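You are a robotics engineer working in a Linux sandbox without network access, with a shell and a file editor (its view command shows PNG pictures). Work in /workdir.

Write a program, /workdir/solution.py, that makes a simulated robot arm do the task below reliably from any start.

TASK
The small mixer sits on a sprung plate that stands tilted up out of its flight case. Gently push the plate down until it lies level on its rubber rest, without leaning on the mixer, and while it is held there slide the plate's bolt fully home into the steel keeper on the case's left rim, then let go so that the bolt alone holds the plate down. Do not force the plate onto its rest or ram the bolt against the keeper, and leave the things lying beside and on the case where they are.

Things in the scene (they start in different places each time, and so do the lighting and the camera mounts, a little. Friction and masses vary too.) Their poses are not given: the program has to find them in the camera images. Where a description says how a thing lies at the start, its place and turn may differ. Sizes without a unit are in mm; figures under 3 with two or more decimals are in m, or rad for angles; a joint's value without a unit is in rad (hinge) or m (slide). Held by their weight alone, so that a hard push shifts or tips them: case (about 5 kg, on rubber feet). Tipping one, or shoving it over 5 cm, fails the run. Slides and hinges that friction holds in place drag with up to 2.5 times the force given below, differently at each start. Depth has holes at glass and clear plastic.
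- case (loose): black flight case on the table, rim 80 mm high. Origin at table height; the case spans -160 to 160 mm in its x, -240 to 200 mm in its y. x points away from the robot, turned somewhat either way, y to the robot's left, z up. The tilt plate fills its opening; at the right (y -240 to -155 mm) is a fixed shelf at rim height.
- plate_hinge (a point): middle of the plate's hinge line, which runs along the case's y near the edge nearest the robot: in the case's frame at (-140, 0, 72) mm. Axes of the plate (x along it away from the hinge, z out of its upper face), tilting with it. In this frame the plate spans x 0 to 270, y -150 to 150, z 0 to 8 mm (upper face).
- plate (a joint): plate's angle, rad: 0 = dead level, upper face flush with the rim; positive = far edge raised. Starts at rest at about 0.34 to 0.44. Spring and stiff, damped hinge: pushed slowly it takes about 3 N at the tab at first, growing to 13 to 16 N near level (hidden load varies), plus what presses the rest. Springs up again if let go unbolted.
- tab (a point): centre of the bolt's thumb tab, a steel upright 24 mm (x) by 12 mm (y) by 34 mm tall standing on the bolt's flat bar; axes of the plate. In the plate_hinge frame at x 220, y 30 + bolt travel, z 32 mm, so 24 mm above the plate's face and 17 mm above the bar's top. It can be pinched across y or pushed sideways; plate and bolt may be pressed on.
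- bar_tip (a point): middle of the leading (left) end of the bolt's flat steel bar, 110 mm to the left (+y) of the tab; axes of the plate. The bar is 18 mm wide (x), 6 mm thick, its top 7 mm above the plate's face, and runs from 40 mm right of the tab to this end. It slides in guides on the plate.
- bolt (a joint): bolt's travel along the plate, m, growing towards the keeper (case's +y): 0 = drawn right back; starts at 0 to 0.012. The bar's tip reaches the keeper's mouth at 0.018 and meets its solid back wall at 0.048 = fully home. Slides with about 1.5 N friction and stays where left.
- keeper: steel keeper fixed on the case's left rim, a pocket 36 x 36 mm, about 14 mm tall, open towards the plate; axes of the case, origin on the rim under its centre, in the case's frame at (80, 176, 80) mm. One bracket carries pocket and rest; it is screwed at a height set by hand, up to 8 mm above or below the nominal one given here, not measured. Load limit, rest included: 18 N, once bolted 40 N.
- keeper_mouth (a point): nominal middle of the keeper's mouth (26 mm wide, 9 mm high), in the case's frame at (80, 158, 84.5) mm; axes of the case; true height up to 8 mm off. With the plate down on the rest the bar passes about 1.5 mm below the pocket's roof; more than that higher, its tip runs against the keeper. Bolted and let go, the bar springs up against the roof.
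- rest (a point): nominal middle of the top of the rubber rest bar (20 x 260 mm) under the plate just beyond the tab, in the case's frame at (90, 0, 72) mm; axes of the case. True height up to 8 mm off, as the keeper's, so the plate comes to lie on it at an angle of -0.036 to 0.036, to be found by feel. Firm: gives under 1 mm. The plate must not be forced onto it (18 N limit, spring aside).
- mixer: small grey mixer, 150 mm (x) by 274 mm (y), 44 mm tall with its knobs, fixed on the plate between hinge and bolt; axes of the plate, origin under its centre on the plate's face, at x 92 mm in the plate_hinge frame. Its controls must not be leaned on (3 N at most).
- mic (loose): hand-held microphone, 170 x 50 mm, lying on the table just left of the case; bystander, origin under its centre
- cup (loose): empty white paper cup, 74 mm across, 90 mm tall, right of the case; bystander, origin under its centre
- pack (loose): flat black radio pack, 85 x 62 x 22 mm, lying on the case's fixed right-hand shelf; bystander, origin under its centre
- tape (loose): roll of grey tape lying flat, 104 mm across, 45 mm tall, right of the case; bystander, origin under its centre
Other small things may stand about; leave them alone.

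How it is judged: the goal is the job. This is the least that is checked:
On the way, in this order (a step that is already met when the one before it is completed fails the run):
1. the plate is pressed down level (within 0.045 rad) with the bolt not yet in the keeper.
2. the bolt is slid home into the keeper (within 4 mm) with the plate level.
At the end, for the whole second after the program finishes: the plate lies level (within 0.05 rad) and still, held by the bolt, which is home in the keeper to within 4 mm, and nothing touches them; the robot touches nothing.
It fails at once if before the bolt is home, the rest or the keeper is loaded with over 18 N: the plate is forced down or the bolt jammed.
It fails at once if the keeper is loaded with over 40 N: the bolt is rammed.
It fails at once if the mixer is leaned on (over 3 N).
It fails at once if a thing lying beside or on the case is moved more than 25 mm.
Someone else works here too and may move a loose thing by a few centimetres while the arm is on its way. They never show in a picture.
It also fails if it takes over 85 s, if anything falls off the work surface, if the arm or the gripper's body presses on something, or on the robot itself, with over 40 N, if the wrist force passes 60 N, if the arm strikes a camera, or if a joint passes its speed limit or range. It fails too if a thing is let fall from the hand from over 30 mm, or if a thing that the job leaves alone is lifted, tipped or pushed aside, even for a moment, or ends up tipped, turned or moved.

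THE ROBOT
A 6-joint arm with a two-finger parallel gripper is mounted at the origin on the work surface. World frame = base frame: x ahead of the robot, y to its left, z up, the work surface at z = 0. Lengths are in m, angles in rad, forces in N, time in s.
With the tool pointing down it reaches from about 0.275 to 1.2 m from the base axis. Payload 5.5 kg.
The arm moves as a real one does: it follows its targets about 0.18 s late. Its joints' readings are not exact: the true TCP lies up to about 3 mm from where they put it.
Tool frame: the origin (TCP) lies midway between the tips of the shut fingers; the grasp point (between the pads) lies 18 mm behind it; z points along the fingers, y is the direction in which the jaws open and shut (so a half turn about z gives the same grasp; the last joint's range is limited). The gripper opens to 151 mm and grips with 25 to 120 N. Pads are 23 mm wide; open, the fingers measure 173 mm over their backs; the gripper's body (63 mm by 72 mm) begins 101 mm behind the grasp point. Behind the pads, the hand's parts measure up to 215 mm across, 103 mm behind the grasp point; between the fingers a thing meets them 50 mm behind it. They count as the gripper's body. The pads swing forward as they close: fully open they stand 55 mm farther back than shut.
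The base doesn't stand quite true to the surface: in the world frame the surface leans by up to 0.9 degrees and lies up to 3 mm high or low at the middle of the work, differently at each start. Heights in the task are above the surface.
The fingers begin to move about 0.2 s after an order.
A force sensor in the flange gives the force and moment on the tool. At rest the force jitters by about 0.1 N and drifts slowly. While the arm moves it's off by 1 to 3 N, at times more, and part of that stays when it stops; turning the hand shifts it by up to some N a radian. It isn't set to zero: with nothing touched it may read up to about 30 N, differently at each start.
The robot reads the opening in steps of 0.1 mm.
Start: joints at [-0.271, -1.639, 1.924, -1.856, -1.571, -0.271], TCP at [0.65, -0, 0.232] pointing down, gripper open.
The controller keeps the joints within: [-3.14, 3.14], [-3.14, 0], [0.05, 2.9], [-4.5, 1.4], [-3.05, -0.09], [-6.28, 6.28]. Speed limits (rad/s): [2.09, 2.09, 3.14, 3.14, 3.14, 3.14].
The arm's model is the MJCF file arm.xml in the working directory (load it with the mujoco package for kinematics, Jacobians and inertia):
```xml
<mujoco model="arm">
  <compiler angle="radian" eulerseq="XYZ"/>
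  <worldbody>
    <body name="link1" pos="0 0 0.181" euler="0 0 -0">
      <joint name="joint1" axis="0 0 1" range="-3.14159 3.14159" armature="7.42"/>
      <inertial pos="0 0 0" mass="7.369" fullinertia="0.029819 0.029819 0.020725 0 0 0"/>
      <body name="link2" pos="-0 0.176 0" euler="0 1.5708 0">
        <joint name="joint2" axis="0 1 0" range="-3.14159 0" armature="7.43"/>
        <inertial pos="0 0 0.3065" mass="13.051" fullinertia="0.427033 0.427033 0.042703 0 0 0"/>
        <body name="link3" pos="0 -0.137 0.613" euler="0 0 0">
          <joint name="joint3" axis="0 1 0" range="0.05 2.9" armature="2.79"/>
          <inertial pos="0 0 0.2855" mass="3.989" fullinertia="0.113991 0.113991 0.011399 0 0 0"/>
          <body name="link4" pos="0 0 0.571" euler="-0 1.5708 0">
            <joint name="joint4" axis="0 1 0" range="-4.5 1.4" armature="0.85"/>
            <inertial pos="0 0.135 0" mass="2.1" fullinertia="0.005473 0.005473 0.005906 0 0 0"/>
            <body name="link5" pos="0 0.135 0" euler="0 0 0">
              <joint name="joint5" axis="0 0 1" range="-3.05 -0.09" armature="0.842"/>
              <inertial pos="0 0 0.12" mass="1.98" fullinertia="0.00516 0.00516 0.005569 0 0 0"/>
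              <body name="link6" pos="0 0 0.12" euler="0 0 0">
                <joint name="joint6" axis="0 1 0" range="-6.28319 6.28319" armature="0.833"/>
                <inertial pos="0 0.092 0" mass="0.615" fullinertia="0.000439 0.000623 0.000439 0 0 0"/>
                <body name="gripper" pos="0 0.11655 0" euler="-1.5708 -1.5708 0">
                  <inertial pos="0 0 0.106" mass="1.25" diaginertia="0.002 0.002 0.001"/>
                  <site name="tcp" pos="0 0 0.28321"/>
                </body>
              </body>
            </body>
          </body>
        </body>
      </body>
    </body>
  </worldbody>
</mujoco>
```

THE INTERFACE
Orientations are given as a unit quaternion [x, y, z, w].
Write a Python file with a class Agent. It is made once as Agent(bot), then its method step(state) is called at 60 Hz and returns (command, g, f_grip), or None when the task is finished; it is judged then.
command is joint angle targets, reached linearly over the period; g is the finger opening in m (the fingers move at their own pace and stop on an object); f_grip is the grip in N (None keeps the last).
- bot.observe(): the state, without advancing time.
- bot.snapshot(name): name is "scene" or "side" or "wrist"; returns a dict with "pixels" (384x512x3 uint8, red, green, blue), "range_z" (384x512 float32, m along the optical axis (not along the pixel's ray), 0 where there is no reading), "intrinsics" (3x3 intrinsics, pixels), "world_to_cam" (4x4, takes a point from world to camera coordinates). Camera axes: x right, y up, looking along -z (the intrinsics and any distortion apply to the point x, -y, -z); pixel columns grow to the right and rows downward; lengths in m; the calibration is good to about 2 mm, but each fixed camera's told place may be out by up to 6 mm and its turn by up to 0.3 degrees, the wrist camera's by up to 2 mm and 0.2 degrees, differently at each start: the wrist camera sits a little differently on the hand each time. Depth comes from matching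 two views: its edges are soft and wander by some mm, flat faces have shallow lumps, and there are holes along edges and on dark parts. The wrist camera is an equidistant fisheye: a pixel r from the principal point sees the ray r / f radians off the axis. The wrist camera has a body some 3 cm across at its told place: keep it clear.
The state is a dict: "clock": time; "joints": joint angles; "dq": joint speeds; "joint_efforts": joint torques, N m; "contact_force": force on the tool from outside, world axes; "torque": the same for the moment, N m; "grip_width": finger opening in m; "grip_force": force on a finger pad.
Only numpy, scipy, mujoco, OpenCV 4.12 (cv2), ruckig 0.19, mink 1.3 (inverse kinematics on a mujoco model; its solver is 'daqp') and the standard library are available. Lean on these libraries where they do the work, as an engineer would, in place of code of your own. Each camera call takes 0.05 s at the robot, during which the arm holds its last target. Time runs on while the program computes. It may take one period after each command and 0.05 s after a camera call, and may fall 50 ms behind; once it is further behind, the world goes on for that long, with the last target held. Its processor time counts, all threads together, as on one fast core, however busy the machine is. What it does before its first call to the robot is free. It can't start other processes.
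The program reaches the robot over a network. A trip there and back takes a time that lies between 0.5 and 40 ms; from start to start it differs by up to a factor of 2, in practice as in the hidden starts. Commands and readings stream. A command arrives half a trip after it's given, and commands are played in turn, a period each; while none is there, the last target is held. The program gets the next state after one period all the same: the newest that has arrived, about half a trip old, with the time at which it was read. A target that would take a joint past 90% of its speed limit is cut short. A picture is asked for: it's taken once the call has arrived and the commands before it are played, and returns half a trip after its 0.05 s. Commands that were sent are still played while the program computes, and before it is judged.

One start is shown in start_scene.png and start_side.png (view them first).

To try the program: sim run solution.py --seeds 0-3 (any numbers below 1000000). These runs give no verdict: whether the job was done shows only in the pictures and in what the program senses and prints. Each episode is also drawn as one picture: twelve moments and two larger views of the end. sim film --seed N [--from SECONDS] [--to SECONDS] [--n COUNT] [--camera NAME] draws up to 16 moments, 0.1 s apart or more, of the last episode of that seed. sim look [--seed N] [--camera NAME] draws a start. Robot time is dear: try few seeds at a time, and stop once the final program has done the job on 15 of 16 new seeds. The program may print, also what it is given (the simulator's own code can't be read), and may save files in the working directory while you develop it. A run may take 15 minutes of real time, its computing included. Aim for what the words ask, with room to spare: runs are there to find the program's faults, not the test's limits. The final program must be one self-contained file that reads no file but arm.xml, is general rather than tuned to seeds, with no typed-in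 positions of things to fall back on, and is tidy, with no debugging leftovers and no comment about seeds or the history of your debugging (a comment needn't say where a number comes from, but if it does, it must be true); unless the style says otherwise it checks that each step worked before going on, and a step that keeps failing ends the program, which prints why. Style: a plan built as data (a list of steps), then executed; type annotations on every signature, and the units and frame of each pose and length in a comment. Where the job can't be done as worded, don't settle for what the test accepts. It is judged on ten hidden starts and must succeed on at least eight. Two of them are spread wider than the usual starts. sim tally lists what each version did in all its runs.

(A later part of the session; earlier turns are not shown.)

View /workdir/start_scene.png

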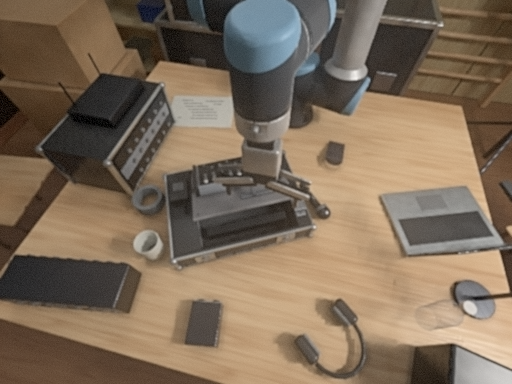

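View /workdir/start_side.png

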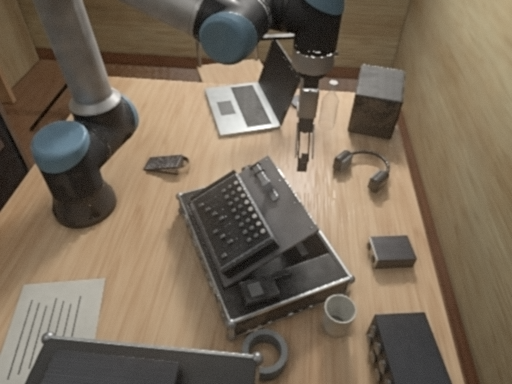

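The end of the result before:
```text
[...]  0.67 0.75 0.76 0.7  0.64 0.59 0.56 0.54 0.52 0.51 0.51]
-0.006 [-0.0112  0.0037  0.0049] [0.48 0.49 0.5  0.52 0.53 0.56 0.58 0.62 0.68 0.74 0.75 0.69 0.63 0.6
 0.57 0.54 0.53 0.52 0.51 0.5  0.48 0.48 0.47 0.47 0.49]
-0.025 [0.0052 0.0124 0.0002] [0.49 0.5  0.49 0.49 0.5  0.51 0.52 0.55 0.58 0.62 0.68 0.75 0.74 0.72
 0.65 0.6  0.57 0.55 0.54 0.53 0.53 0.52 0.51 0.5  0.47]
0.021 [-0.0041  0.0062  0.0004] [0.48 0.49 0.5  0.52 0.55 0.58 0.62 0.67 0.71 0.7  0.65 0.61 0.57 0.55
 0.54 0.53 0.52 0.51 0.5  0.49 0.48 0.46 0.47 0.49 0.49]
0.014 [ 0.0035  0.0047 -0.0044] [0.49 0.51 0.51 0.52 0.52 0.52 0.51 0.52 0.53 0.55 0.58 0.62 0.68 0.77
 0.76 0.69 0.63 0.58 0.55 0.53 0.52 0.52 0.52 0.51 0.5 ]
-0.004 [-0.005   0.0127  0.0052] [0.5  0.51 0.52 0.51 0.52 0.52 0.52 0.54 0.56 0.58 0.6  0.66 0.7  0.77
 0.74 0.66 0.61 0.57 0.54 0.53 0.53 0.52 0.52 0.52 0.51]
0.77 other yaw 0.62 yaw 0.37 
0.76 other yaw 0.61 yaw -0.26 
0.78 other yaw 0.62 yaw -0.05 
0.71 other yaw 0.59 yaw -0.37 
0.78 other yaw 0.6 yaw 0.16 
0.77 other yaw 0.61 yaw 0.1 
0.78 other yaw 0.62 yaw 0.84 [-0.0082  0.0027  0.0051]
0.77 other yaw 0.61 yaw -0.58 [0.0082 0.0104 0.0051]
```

```bash
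cd /workdir; sim run solution.py --seeds 100-103; sim run solution.py --seeds 104-107
```

```text
seed 100: ran (43.71 s, 0.26 s of it while the program computed)
  peaks (forces smoothed over 0.04 s; joint_speed as a share of its limit): {'wrist_N': 19.58, 'joint_speed': 0.12}
  printed:
    plate at 0.438 rad, bolt at 8.9 mm
    rest felt, with the spring at 13.2 N
    back wall felt after sliding 40.5 mm
    plate seen at 0.018 rad, bolt at 48.5 mm
    done: the bolt holds the plate down
seed 101: ran (40.39 s, 0.26 s of it while the program computed)
  peaks (forces smoothed over 0.04 s; joint_speed as a share of its limit): {'wrist_N': 19.94, 'joint_speed': 0.13}
  printed:
    plate at 0.369 rad, bolt at 10.3 mm
    rest felt, with the spring at 13.1 N
    back wall felt after sliding 39.1 mm
    plate seen at 0.039 rad, bolt at 48.5 mm
    done: the bolt holds the plate down
seed 102: ran (43.33 s, 0.26 s of it while the program computed)
  peaks (forces smoothed over 0.04 s; joint_speed as a share of its limit): {'wrist_N': 21.93, 'joint_speed': 0.13}
  printed:
    plate at 0.409 rad, bolt at 10.0 mm
    rest felt, with the spring at 14.2 N
    back wall felt after sliding 38.9 mm
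    plate seen at 0.008 rad, bolt at 48.6 mm
    done: the bolt holds the plate down
seed 103: ran (50.29 s, 0.25 s of it while the program computed)
  peaks (forces smoothed over 0.04 s; joint_speed as a share of its limit): {'wrist_N': 20.06, 'joint_speed': 0.32}
  printed:
    plate at 0.425 rad, bolt at 3.0 mm
    rest felt, with the spring at 14.9 N
    back wall felt after sliding 47.3 mm
    plate seen at -0.019 rad, bolt at 48.6 mm
    done: the bolt holds the plate down
seed 100 drawn, picture: /workdir/pics/film_14_100.png
seed 101 drawn, picture: /workdir/pics/film_14_101.png
seed 102 drawn, picture: /workdir/pics/film_14_102.png
seed 103 drawn, picture: /workdir/pics/film_14_103.png
4 run
seed 104: ran (42.42 s, 0.24 s of it while the program computed)
  peaks (forces smoothed over 0.04 s; joint_speed as a share of its limit): {'wrist_N': 20.43, 'joint_speed': 0.12}
  printed:
    plate at 0.377 rad, bolt at 8.0 mm
    rest felt, with the spring at 14.2 N
    back wall felt after sliding 40.9 mm
    plate seen at 0.027 rad, bolt at 48.5 mm
    done: the bolt holds the plate down
seed 105: ran (46.93 s, 0.25 s of it while the program computed)
  peaks (forces smoothed over 0.04 s; joint_speed as a share of its limit): {'wrist_N': 21.22, 'joint_speed': 0.11}
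  printed:
    plate at 0.378 rad, bolt at 10.0 mm
    rest felt, with the spring at 14.9 N
    back wall felt after sliding 39.1 mm
    plate seen at -0.012 rad, bolt at 47.6 mm
    done: the bolt holds the plate down
seed 106: ran (50.17 s, 0.26 s of it while the program computed)
  peaks (forces smoothed over 0.04 s; joint_speed as a share of its limit): {'wrist_N': 21.56, 'joint_speed': 0.2}
  printed:
    plate at 0.437 rad, bolt at 3.8 mm
    rest felt, with the spring at 16.8 N
    back wall felt after sliding 46.5 mm
    plate seen at -0.016 rad, bolt at 47.6 mm
    done: the bolt holds the plate down
seed 107: ran (48.15 s, 0.24 s of it while the program computed)
  peaks (forces smoothed over 0.04 s; joint_speed as a share of its limit): {'wrist_N': 20.21, 'joint_speed': 0.13}
  printed:
    plate at 0.391 rad, bolt at 5.0 mm
    rest felt, with the spring at 13.6 N
    back wall felt after sliding 44.9 mm
    plate seen at -0.020 rad, bolt at 48.1 mm
    done: the bolt holds the plate down
seed 104 drawn, picture: /workdir/pics/film_18_104.png
seed 105 drawn, picture: /workdir/pics/film_18_105.png
seed 106 drawn, picture: /workdir/pics/film_18_106.png
seed 107 drawn, picture: /workdir/pics/film_18_107.png
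4 run
```

```bash
cd /workdir; sim run solution.py --seeds 108-111; sim run solution.py --seeds 112-115; sim tally; python -c "
import cv2,glob,numpy as np
im=[cv2.imread(glob.glob(f'pics/film_*_{s}.png')[-1]) for s in range(100,116)]
t=[np.hstack([np.vstack([i[:225,:300],i[450:675,900:]]),i[675:1125,:600]]) for i in im]
for k in (0,1): cv2.imwrite(f'pics/e{k}.png',np.vstack([np.hstack(t[8*k+j:8*k+j+2]) for j in (0,2,4,6)]))"
```

View /workdir/pics/e0.png

View /workdir/pics/e1.png

```text
seed 108: ran (49.14 s, 0.23 s of it while the program computed)
  peaks (forces smoothed over 0.04 s; joint_speed as a share of its limit): {'wrist_N': 20.75, 'joint_speed': 0.13}
  printed:
    plate at 0.360 rad, bolt at 4.8 mm
    rest felt, with the spring at 15.0 N
    back wall felt after sliding 44.6 mm
    plate seen at -0.024 rad, bolt at 48.1 mm
    done: the bolt holds the plate down
seed 109: ran (49.23 s, 0.26 s of it while the program computed)
  peaks (forces smoothed over 0.04 s; joint_speed as a share of its limit): {'wrist_N': 22.62, 'joint_speed': 0.11}
  printed:
    plate at 0.401 rad, bolt at 1.6 mm
    rest felt, with the spring at 15.6 N
    back wall felt after sliding 47.8 mm
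    plate seen at -0.011 rad, bolt at 48.1 mm
    done: the bolt holds the plate down
seed 110: ran (42.33 s, 0.22 s of it while the program computed)
  peaks (forces smoothed over 0.04 s; joint_speed as a share of its limit): {'wrist_N': 17.97, 'joint_speed': 0.14}
  printed:
    plate at 0.366 rad, bolt at 0.4 mm
    rest felt, with the spring at 12.0 N
    back wall felt after sliding 49.4 mm
    plate seen at 0.039 rad, bolt at 48.4 mm
    done: the bolt holds the plate down
seed 111: ran (48.53 s, 0.27 s of it while the program computed)
  peaks (forces smoothed over 0.04 s; joint_speed as a share of its limit): {'wrist_N': 20.65, 'joint_speed': 0.12}
  printed:
    plate at 0.415 rad, bolt at 8.6 mm
    rest felt, with the spring at 13.9 N
    back wall felt after sliding 40.4 mm
    plate seen at -0.020 rad, bolt at 47.6 mm
    done: the bolt holds the plate down
seed 108 drawn, picture: /workdir/pics/film_22_108.png
seed 109 drawn, picture: /workdir/pics/film_22_109.png
seed 110 drawn, picture: /workdir/pics/film_22_110.png
seed 111 drawn, picture: /workdir/pics/film_22_111.png
4 run
seed 112: ran (43.45 s, 0.26 s of it while the program computed)
  peaks (forces smoothed over 0.04 s; joint_speed as a share of its limit): {'wrist_N': 20.97, 'joint_speed': 0.13}
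  printed:
    plate at 0.349 rad, bolt at 9.5 mm
    rest felt, with the spring at 14.4 N
    back wall felt after sliding 39.9 mm
    plate seen at 0.011 rad, bolt at 48.5 mm
    done: the bolt holds the plate down
seed 113: ran (39.52 s, 0.27 s of it while the program computed)
  peaks (forces smoothed over 0.04 s; joint_speed as a share of its limit): {'wrist_N': 19.79, 'joint_speed': 0.13}
  printed:
    plate at 0.391 rad, bolt at 5.7 mm
    rest felt, with the spring at 13.4 N
    back wall felt after sliding 44.2 mm
    plate seen at 0.050 rad, bolt at 48.4 mm
    done: the bolt holds the plate down
seed 114: ran (43.89 s, 0.27 s of it while the program computed)
  peaks (forces smoothed over 0.04 s; joint_speed as a share of its limit): {'wrist_N': 19.04, 'joint_speed': 0.29}
  printed:
    plate at 0.400 rad, bolt at 4.8 mm
    rest felt, with the spring at 14.0 N
    back wall felt after sliding 45.2 mm
    plate seen at 0.020 rad, bolt at 47.6 mm
    done: the bolt holds the plate down
seed 115: ran (45.44 s, 0.27 s of it while the program computed)
  peaks (forces smoothed over 0.04 s; joint_speed as a share of its limit): {'wrist_N': 21.15, 'joint_speed': 0.12}
  printed:
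    plate at 0.343 rad, bolt at 7.5 mm
    rest felt, with the spring at 15.6 N
    back wall felt after sliding 42.4 mm
    plate seen at -0.016 rad, bolt at 48.1 mm
    done: the bolt holds the plate down
seed 112 drawn, picture: /workdir/pics/film_26_112.png
seed 113 drawn, picture: /workdir/pics/film_26_113.png
seed 114 drawn, picture: /workdir/pics/film_26_114.png
seed 115 drawn, picture: /workdir/pics/film_26_115.png
4 run
version 1, collect.py: 4 runs, on seeds 0-3; peak wrist force 1 N, highest fall 0 mm, largest shift of a thing to be left alone 0 mm
version 2, dev.py: 1 runs, on seeds 0; peak wrist force 18 N, highest fall 0 mm, largest shift of a thing to be left alone 0 mm
version 3, dev.py: 4 runs, on seeds 1-4; peak wrist force 24 N, highest fall 0 mm, largest shift of a thing to be left alone 0 mm
version 4, dev.py: 1 runs, on seeds 5; peak wrist force 22 N, highest fall 0 mm, largest shift of a thing to be left alone 0 mm
version 5, solution.py as it stands: 16 runs, on seeds 100-115; peak wrist force 23 N, highest fall 0 mm, largest shift of a thing to be left alone 0 mm
```

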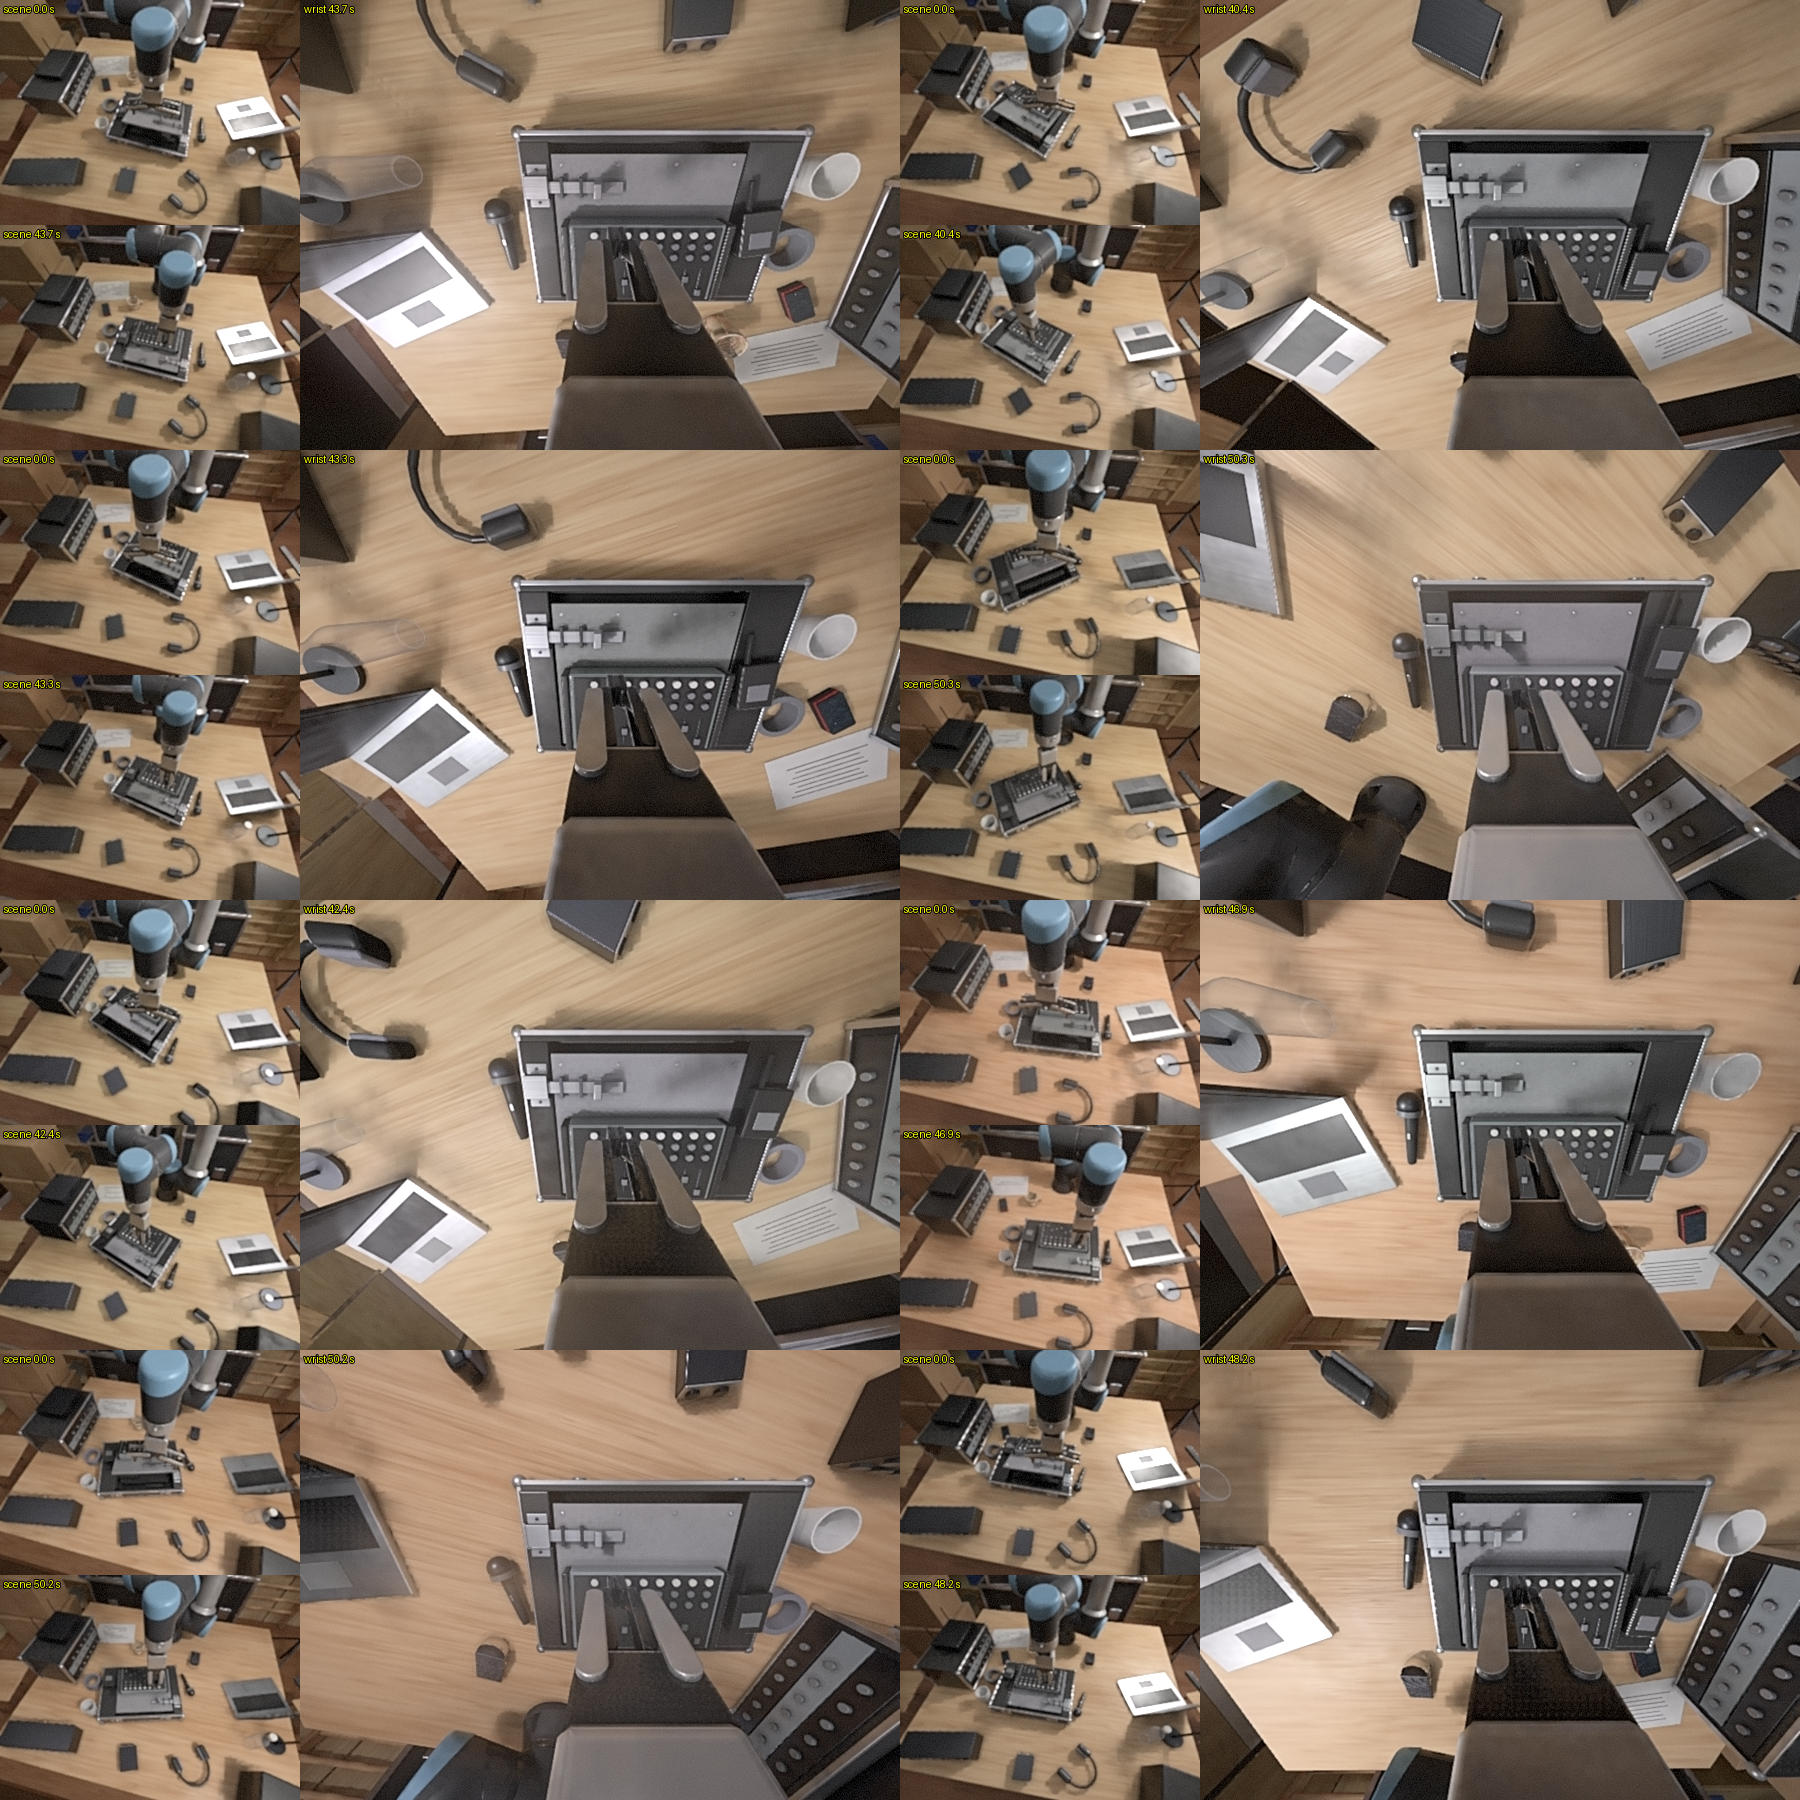

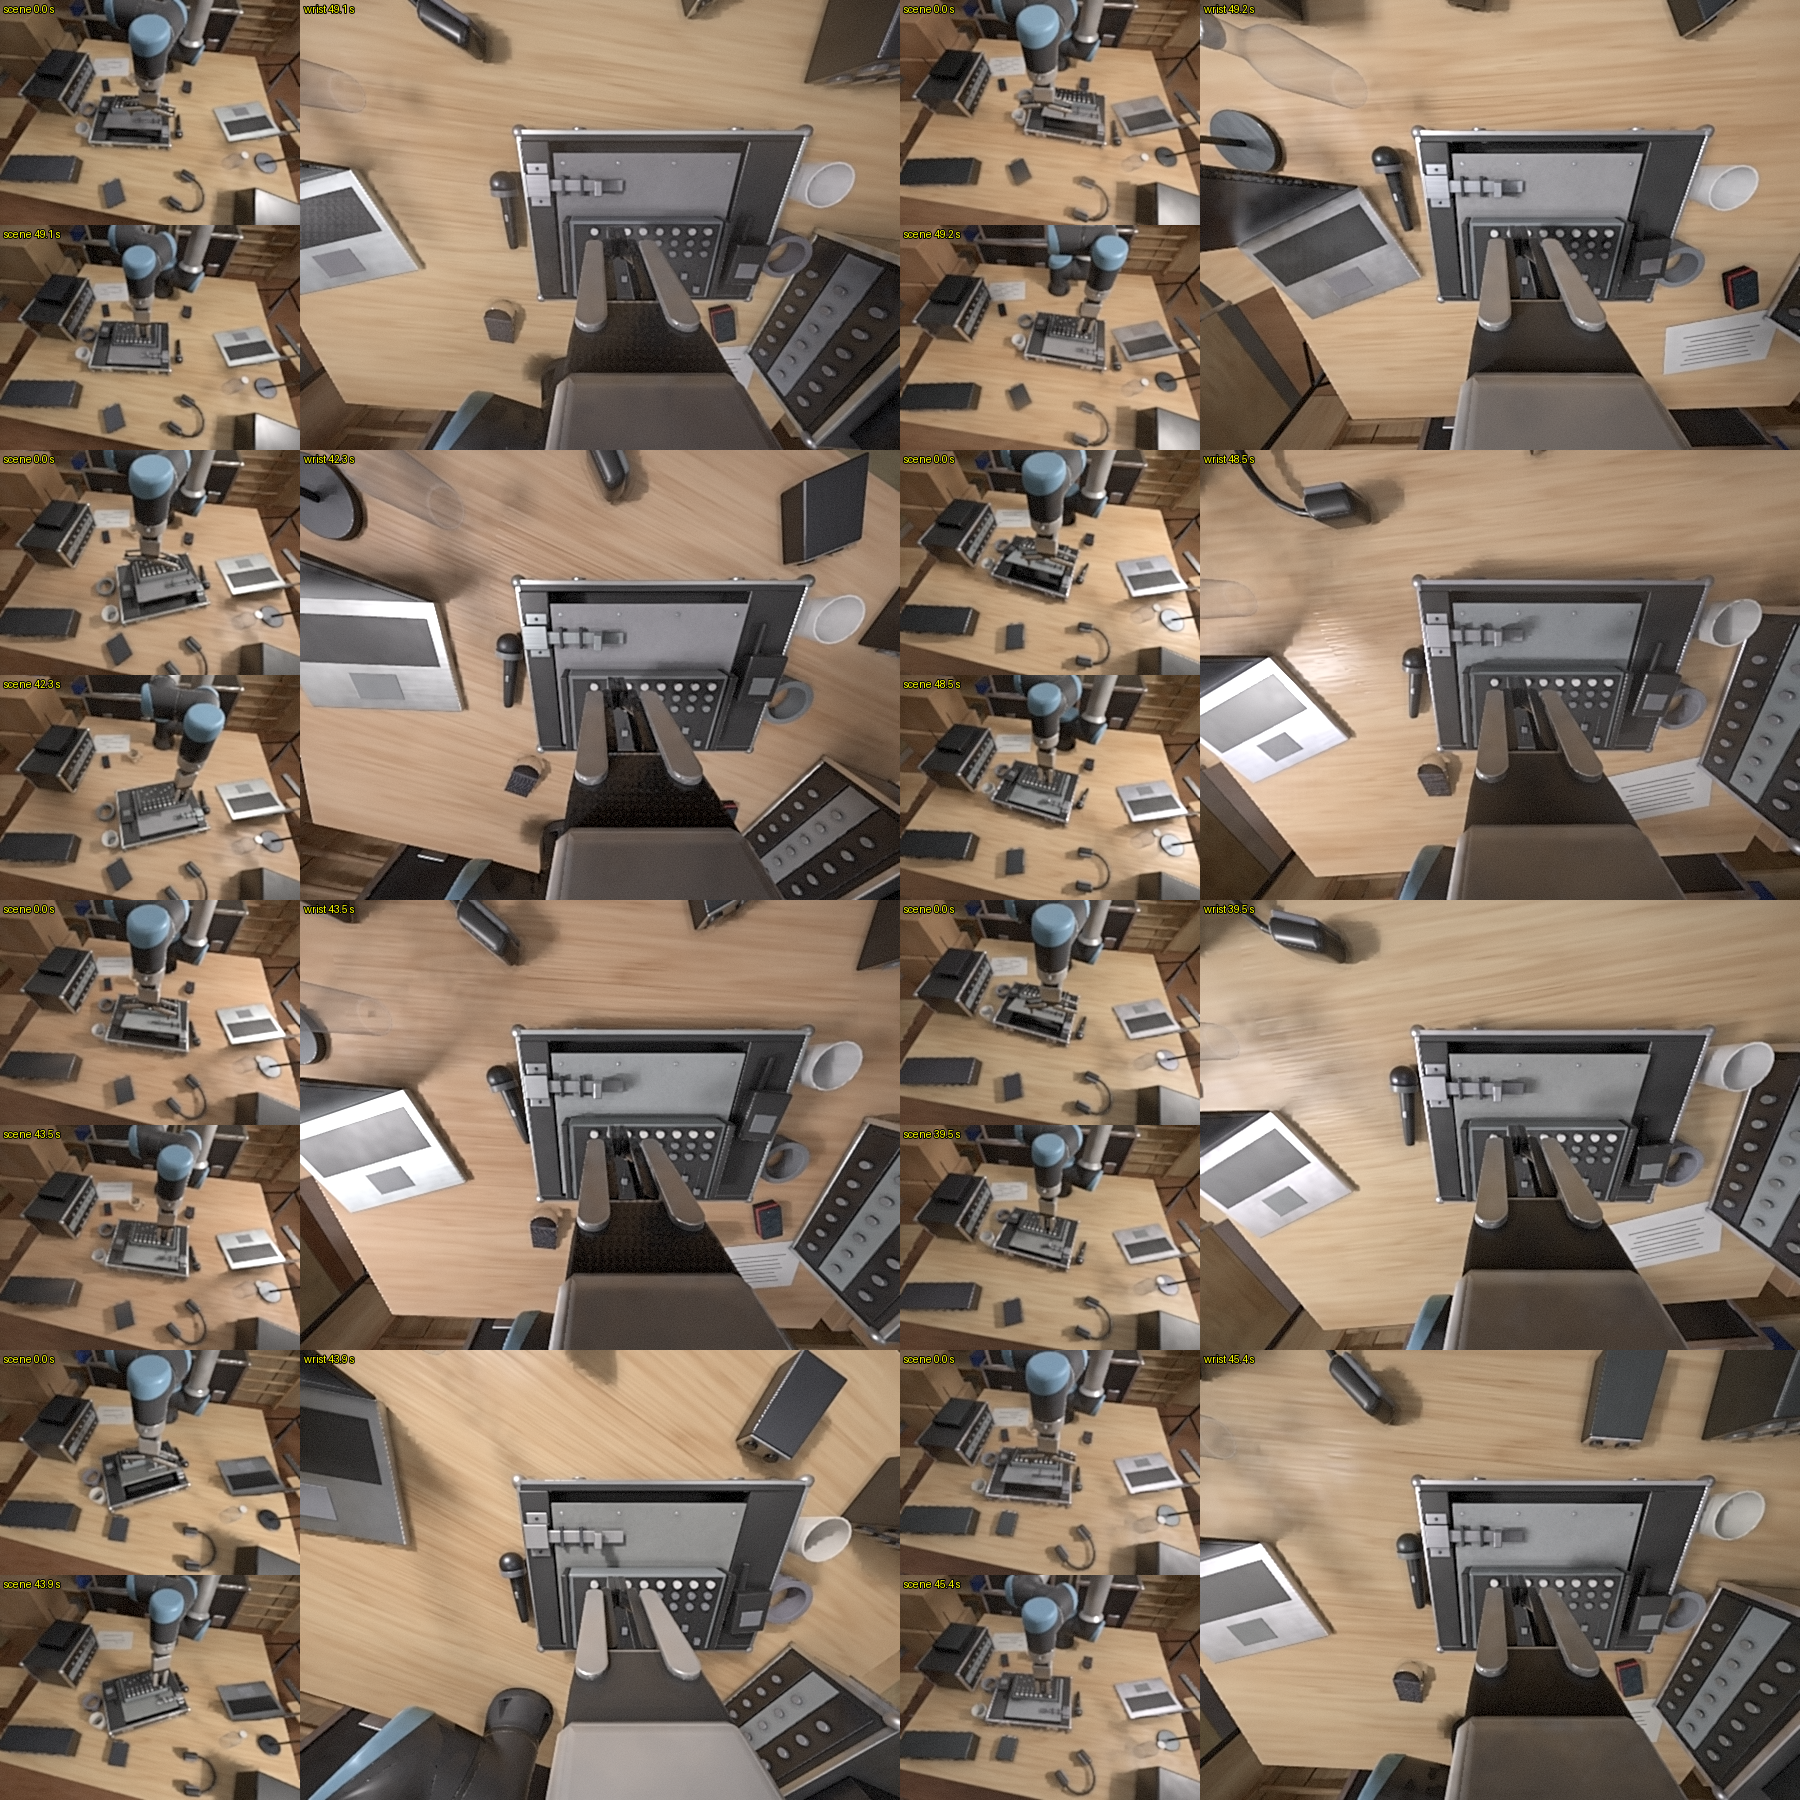

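```bash
cd /workdir; rm -rf data old __pycache__ collect.py viz.py v2.py off.py plot.py an.py pert.py sc.py sc2.py dev.py tail.txt inj.txt o.txt; ls; grep -nE "seed|pickle|open\(" solution.py; sim tally | tail -1
```

```text
arm.xml
pics
solution.py
start_scene.png
start_side.png
version 5, solution.py as it stands: 16 runs, on seeds 100-115; peak wrist force 23 N, highest fall 0 mm, largest shift of a thing to be left alone 0 mm
```

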